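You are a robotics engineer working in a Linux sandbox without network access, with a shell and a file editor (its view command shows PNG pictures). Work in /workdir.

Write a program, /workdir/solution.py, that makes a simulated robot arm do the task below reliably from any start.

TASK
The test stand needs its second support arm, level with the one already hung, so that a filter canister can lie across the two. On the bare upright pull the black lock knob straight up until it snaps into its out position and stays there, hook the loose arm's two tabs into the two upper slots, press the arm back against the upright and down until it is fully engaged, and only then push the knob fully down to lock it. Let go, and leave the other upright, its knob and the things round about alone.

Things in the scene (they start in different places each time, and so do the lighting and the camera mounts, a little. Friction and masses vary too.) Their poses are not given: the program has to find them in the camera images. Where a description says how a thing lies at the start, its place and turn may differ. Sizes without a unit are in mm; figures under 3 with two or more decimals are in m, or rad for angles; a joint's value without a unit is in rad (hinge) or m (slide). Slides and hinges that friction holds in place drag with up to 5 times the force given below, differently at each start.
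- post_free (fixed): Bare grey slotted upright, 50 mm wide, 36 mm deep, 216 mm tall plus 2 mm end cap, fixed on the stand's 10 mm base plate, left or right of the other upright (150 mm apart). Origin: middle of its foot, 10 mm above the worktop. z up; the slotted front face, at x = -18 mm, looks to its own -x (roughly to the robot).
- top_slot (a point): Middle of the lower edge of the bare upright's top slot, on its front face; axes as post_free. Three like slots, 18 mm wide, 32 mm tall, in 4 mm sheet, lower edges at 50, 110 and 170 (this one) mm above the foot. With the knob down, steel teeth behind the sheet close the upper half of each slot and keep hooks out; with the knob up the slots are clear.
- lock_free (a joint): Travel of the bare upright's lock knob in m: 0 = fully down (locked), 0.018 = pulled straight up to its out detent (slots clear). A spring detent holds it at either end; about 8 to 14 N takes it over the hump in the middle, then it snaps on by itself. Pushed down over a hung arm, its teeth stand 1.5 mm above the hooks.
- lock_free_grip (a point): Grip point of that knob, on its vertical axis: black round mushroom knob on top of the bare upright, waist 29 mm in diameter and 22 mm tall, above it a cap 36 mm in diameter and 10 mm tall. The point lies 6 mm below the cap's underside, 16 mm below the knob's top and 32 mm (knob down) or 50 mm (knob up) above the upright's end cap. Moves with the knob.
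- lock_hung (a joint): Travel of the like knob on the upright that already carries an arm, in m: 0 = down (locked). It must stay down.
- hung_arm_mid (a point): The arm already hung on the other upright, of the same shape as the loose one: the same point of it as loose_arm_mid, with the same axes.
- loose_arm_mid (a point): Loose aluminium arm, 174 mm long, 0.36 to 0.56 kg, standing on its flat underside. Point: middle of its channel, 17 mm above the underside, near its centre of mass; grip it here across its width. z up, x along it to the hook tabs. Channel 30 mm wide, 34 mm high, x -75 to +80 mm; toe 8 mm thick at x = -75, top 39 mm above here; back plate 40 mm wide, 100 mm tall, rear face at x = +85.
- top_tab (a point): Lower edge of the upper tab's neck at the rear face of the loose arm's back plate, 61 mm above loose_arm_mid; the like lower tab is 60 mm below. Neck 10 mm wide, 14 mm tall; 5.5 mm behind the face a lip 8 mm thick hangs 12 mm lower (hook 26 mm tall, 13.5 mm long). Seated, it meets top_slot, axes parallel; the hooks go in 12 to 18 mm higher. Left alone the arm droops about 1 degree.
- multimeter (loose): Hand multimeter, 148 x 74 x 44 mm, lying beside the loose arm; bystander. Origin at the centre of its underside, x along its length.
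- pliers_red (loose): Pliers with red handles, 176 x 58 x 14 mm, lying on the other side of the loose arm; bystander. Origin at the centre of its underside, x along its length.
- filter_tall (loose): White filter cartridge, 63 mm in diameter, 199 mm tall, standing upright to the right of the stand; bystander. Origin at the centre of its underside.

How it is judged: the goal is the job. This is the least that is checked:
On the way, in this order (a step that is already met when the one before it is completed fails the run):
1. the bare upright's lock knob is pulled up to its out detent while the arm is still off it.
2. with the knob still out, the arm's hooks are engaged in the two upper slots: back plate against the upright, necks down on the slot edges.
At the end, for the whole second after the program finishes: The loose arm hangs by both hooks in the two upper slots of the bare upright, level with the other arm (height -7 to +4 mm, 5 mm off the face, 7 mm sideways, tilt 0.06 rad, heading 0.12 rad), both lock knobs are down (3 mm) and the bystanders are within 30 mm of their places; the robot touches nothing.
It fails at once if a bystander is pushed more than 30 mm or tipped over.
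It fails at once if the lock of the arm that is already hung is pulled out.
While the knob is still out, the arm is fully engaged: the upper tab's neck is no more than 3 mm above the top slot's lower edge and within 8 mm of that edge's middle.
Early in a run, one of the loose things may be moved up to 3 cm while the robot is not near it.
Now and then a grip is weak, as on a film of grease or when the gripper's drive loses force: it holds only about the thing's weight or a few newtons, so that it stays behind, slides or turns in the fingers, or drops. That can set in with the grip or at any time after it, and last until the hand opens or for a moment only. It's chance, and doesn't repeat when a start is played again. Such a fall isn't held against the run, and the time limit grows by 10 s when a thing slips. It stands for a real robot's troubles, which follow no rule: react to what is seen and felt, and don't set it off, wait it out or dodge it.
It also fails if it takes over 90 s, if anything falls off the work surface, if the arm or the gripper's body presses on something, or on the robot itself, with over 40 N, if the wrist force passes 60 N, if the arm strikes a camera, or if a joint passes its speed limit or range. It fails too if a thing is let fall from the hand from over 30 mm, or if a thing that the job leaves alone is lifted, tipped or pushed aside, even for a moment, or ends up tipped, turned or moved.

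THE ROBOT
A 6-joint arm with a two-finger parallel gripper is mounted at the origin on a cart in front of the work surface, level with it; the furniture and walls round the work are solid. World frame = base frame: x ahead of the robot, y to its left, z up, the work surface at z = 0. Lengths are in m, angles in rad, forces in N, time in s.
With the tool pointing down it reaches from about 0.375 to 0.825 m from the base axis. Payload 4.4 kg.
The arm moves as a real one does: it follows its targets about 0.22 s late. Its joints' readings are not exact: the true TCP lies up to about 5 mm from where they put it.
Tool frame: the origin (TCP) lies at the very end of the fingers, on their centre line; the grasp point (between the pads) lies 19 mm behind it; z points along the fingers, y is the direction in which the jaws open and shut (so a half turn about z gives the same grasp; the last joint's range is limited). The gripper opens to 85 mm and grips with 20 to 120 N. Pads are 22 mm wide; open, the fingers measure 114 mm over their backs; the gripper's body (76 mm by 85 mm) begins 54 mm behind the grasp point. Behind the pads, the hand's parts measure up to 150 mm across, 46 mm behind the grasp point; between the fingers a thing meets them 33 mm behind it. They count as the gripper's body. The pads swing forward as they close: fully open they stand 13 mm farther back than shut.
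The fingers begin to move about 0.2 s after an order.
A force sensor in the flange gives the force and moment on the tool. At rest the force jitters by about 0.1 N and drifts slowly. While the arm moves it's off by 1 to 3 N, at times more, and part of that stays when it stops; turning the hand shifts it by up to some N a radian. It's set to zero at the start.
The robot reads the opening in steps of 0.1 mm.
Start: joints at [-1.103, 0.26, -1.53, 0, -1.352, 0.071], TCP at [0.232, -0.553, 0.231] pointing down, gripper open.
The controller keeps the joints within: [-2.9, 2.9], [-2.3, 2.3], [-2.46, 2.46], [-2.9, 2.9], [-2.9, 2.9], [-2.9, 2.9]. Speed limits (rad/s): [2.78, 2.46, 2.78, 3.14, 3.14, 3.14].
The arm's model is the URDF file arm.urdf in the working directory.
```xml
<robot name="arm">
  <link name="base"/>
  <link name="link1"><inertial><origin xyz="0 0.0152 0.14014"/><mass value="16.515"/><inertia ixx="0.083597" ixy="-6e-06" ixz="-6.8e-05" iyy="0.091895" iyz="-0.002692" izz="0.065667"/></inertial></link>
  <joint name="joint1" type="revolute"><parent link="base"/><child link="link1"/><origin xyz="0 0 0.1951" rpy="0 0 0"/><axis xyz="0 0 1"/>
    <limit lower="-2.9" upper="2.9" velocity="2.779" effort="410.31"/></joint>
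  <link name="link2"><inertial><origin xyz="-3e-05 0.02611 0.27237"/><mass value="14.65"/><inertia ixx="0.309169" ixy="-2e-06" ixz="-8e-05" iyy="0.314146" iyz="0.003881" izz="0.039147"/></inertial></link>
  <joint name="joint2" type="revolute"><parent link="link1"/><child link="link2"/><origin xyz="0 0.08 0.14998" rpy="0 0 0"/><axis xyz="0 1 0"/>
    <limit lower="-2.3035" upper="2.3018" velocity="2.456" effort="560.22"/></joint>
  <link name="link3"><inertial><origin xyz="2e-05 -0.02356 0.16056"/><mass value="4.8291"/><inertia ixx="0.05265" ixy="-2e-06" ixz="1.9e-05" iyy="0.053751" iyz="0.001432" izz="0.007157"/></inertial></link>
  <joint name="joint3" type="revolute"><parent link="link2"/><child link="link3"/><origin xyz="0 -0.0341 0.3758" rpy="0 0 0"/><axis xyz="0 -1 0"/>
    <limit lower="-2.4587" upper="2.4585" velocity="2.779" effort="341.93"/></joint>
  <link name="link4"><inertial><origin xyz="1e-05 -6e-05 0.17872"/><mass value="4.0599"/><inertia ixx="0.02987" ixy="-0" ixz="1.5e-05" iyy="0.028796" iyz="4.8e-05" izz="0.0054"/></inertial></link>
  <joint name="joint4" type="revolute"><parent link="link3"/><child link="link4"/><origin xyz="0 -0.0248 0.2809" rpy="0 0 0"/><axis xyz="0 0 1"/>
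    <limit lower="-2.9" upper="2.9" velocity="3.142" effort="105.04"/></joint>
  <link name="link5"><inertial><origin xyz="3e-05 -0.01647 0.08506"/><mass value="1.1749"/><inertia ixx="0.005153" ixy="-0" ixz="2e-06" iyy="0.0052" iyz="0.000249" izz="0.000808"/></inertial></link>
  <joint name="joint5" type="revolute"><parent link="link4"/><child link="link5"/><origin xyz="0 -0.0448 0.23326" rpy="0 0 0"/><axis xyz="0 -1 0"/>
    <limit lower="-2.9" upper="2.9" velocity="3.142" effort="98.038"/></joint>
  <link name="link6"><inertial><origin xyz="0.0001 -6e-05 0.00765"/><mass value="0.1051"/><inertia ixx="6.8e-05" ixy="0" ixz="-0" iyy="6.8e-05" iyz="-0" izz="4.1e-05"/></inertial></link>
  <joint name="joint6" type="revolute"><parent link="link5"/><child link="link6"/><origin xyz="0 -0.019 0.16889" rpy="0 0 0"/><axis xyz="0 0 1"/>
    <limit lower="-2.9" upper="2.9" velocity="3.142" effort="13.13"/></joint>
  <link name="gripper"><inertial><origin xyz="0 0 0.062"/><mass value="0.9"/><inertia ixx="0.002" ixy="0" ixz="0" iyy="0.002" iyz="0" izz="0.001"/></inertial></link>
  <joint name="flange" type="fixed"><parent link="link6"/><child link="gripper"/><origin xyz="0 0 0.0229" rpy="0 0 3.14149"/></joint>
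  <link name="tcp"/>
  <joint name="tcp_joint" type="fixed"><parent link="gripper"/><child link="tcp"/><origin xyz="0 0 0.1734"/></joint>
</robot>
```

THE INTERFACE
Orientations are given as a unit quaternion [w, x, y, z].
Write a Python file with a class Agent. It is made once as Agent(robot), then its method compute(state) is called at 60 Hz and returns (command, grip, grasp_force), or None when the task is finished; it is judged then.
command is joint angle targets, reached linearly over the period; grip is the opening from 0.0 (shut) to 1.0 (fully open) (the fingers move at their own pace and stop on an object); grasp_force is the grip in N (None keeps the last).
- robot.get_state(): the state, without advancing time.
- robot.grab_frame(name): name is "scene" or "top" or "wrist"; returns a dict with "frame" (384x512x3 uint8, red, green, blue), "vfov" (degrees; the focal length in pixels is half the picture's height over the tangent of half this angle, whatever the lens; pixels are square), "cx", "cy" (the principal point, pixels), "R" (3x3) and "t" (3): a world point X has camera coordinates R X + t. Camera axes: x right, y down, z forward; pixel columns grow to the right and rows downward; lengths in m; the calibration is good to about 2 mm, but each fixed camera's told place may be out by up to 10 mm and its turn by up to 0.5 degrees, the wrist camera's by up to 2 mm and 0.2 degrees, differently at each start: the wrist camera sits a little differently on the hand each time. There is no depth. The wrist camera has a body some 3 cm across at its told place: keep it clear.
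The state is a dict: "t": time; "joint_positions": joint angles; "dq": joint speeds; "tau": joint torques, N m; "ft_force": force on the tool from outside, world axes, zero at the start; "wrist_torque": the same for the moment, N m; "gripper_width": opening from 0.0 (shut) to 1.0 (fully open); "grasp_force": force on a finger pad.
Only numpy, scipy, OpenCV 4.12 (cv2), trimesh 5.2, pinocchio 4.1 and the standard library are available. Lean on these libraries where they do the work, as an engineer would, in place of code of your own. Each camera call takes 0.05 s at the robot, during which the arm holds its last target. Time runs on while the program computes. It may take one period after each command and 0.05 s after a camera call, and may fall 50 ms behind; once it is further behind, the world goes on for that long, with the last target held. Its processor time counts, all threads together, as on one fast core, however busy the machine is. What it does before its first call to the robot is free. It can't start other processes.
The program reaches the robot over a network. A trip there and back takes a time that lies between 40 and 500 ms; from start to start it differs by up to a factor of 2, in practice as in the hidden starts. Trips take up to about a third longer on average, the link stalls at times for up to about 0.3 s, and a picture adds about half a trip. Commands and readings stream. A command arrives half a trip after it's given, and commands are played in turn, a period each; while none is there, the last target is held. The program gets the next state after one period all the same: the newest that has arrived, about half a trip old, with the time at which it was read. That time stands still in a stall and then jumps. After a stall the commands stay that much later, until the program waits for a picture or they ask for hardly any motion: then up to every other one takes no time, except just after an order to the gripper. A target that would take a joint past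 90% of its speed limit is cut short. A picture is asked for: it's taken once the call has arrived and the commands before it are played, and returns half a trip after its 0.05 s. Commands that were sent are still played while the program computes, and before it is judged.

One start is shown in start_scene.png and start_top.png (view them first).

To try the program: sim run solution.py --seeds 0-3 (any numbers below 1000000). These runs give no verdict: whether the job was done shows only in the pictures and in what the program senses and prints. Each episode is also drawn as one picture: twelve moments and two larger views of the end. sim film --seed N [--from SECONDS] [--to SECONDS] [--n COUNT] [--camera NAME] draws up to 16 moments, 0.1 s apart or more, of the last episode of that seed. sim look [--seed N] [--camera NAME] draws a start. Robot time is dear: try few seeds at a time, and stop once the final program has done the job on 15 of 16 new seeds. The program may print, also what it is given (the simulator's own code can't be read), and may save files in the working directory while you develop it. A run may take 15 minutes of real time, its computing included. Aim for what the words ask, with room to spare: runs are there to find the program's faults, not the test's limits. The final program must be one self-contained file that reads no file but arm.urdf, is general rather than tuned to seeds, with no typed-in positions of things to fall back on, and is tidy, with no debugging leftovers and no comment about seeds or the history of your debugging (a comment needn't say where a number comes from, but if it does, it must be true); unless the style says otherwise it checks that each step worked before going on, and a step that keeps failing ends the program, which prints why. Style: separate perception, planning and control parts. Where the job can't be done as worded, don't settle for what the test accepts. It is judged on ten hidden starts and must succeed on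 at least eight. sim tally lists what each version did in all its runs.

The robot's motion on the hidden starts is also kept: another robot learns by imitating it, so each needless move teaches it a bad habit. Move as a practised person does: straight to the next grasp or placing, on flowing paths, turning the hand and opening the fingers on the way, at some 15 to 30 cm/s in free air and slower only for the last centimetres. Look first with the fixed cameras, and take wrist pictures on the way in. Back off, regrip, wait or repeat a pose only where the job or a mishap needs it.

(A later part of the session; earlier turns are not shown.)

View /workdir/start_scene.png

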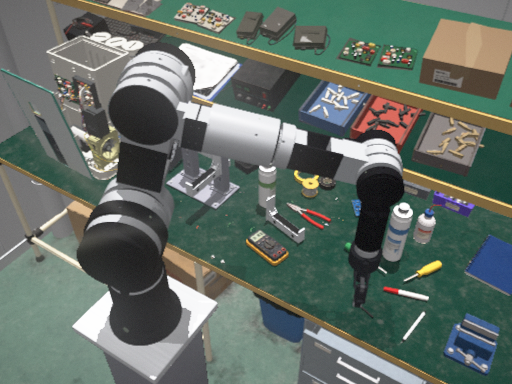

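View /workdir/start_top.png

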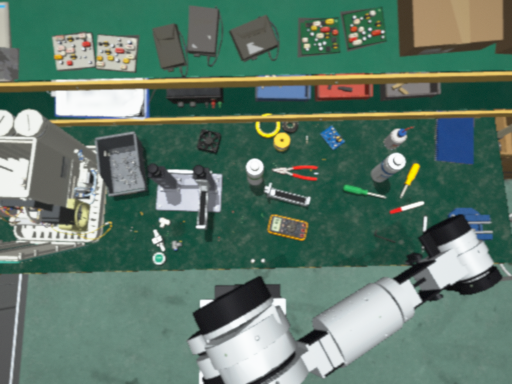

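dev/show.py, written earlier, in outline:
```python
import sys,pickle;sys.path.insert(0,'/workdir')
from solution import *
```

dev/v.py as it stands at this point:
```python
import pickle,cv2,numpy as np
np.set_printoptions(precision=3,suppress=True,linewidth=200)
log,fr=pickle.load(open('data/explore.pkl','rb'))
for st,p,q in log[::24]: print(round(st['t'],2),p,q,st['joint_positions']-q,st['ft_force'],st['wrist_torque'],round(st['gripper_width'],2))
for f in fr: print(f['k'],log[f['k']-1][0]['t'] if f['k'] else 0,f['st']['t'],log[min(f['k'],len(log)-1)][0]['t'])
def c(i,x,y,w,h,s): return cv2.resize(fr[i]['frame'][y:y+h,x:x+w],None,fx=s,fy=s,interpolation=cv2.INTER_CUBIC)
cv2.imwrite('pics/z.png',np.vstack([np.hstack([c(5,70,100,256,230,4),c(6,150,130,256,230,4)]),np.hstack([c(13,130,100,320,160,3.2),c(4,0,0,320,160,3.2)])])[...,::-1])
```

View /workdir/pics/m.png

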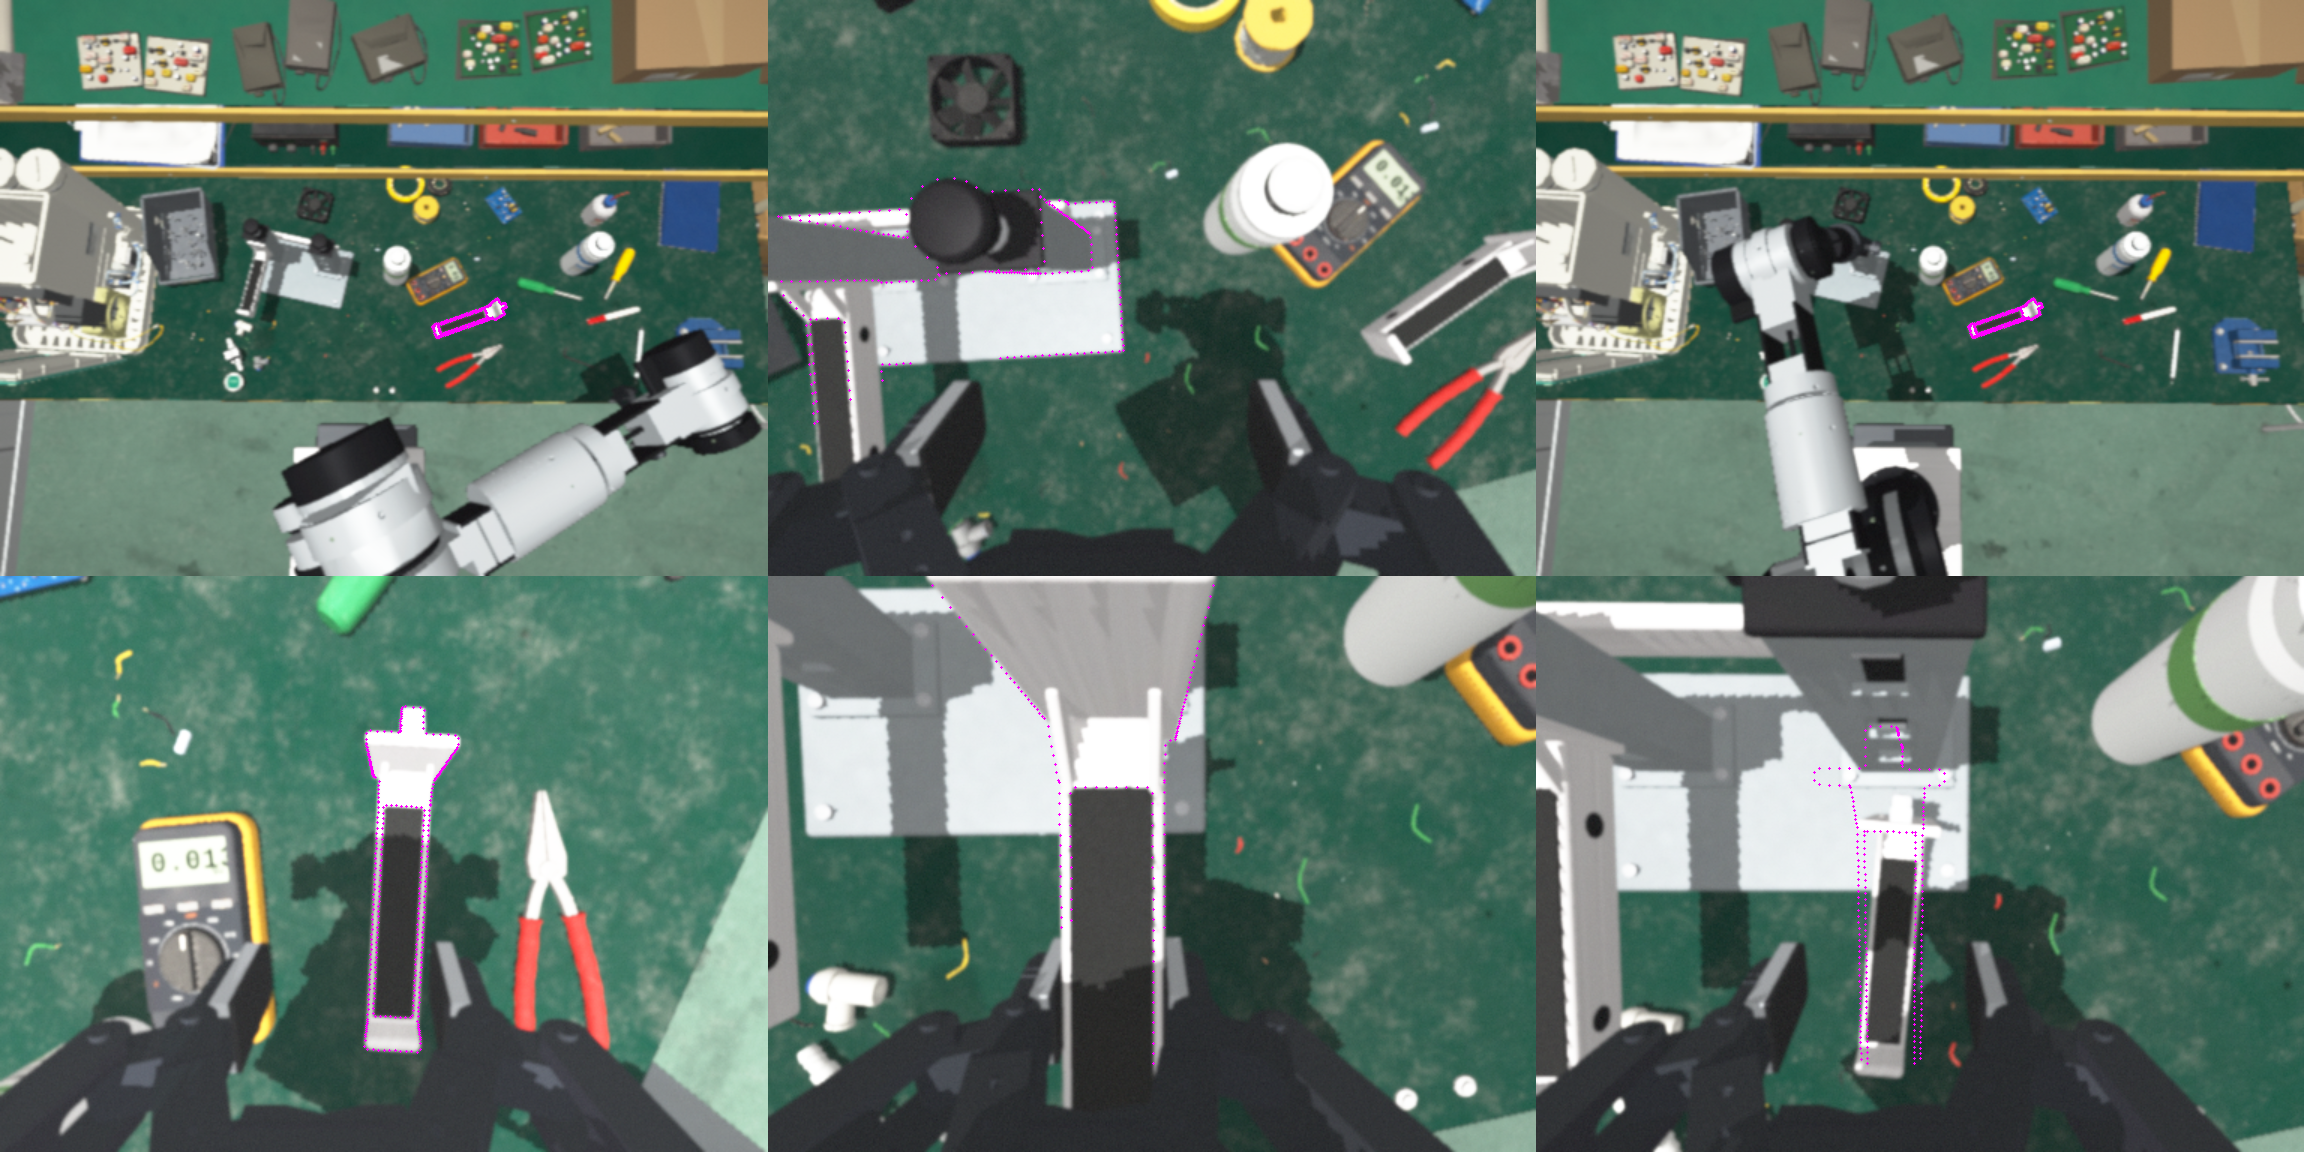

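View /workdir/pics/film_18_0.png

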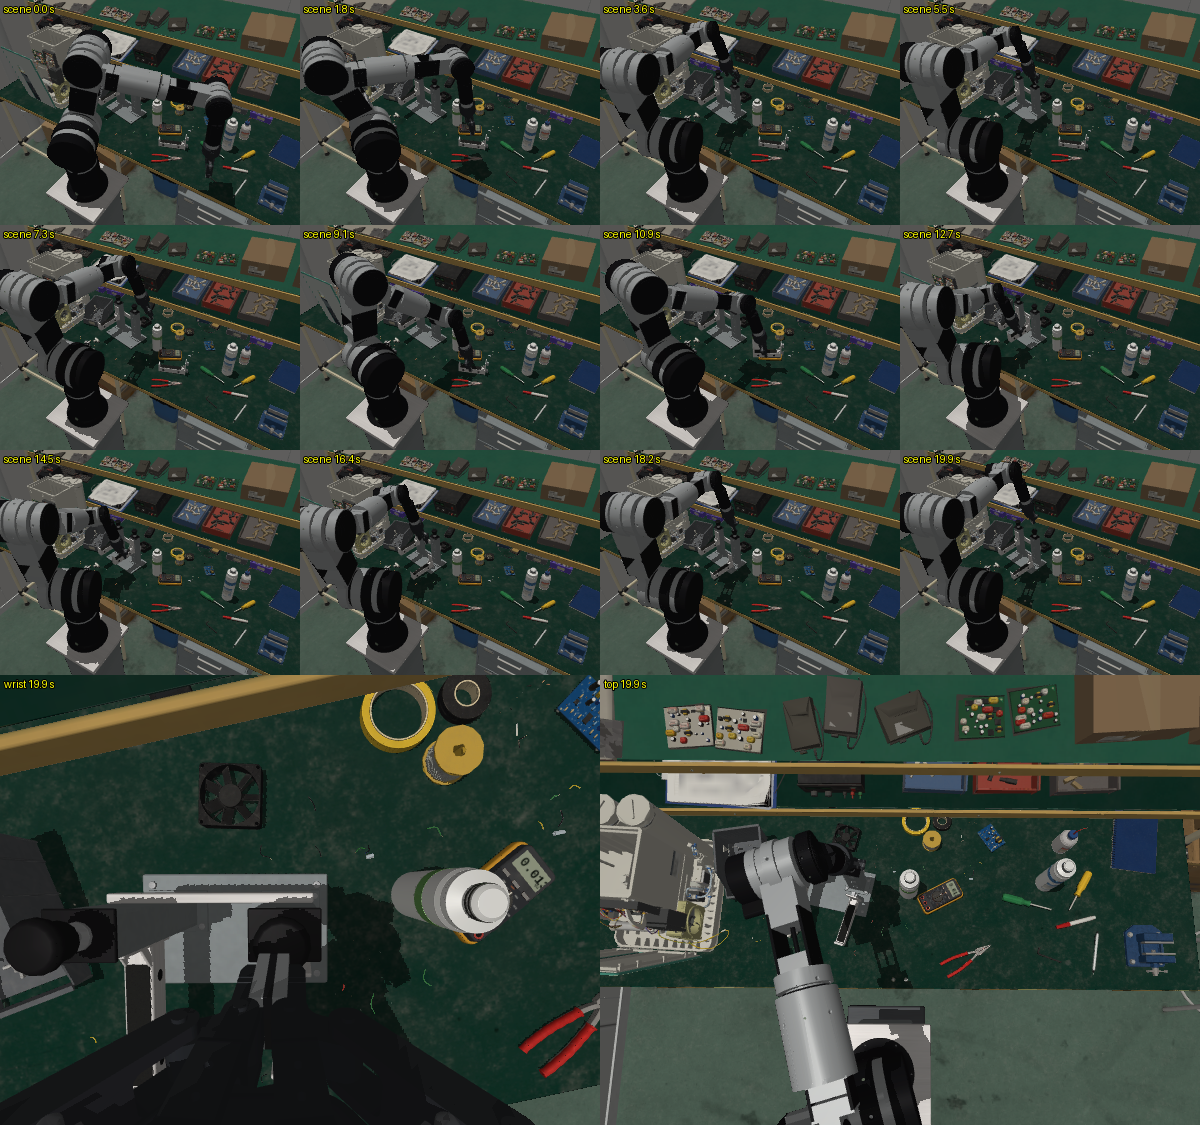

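```bash
cd /workdir; python -c "import matplotlib" ; cat > dev/sysid.py <<'E'
from show import *
from scipy.signal import lfilter
from scipy.optimize import minimize
L=[e for e in load(sys.argv[1]) if e[0]=='tick' and e[2] is not None]
t=np.array([e[1]['t'] for e in L]);q=np.array([e[1]['joint_positions'] for e in L]);c=np.array([e[2][0] for e in L]);tau=np.array([e[1]['tau'] for e in L])
W,H=2000,260
im=np.full((H*6,W,3),255,np.uint8);a,b=float(sys.argv[2]),float(sys.argv[3]);m=(t>=a)&(t<=b)
for j in range(6):
    lo,hi=min(q[m,j].min(),c[m,j].min()),max(q[m,j].max(),c[m,j].max())
    for x in np.arange(np.ceil(a*5)/5,b,.2): cv2.line(im,(int((x-a)/(b-a)*W),0),(int((x-a)/(b-a)*W),H*6),(225,225,225)) if j==0 else 0
    for y,col,dt in((c,(255,0,0),0),(c,(0,200,0),.3),(q,(0,0,255),0)):
        cv2.polylines(im,[np.int32(np.c_[(t[m]+dt-a)/(b-a)*W,H*(j+1)-10-(y[m,j]-lo)/(hi-lo)*(H-20)])],0,col,1,cv2.LINE_AA)
    cv2.putText(im,'j%d range %.3f'%(j+1,hi-lo),(5,H*j+20),0,.6,(0,0,0))
cv2.imwrite('pics/z.png',im)
E
cd dev; cd ..; PYTHONPATH=dev python dev/sysid.py 56d72 12.3 16
```

View /workdir/pics/z.png

```text
Traceback (most recent call last):
  File "<string>", line 1, in <module>
    import matplotlib
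ModuleNotFoundError: No module named 'matplotlib'
Traceback (most recent call last):
  File "/workdir/dev/sysid.py", line 1, in <module>
    from show import *
  File "/workdir/dev/show.py", line 2, in <module>
    from solution import *
  File "/workdir/solution.py", line 11, in <module>
    import cv2
ModuleNotFoundError: No module named 'cv2'
```

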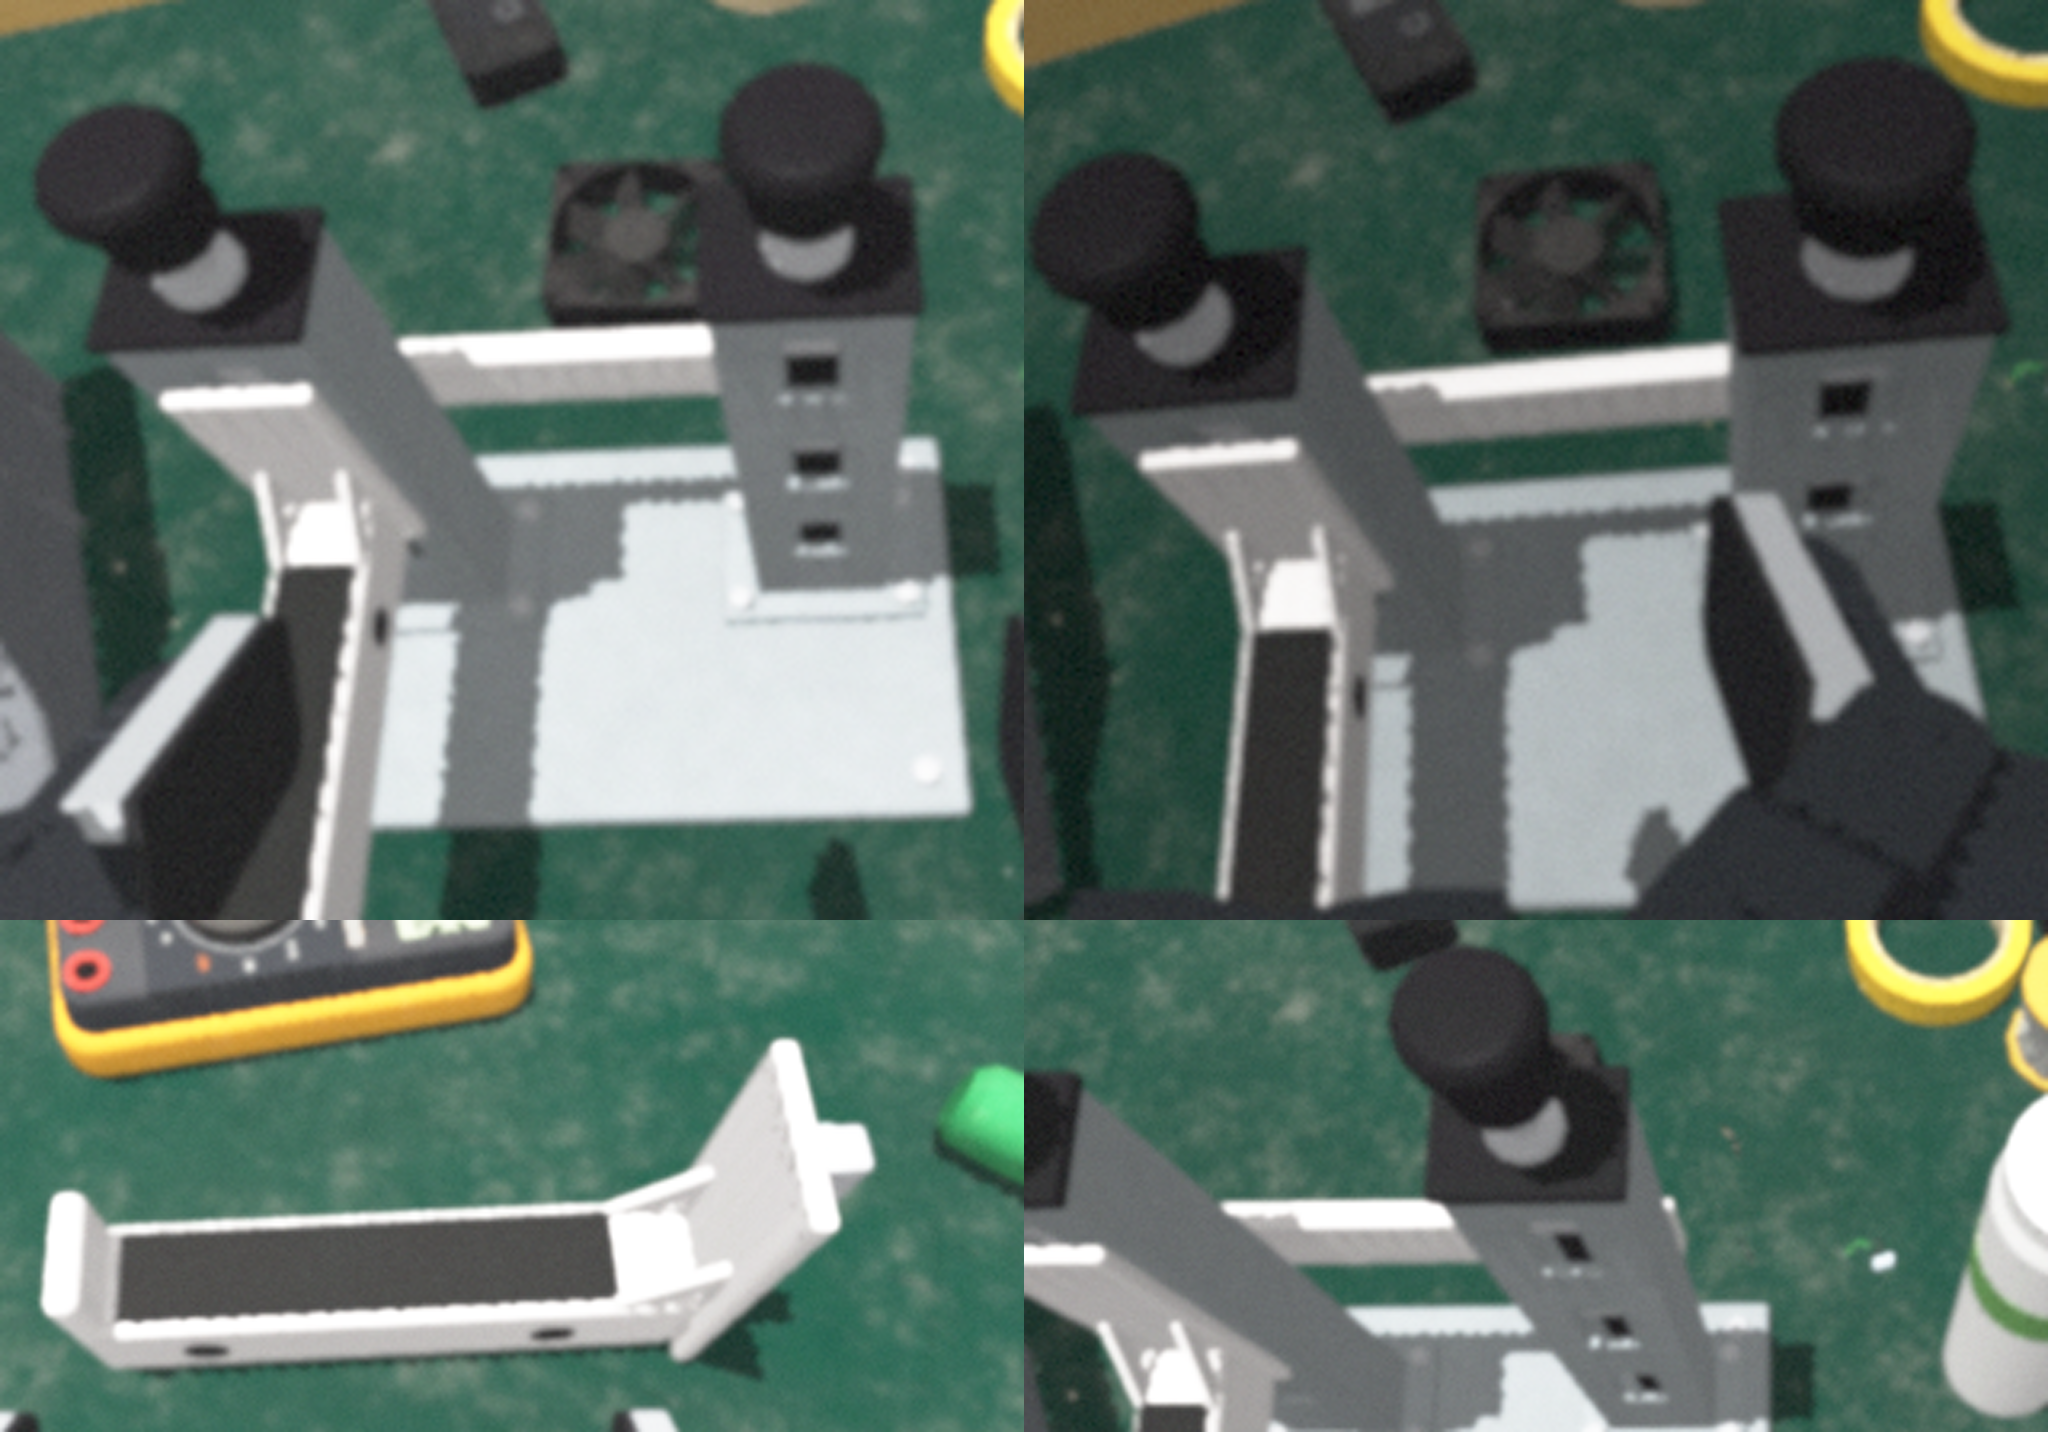

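```bash
cd /workdir; python dev/sysid.py 56d72 12.3 16
```

View /workdir/pics/z.png

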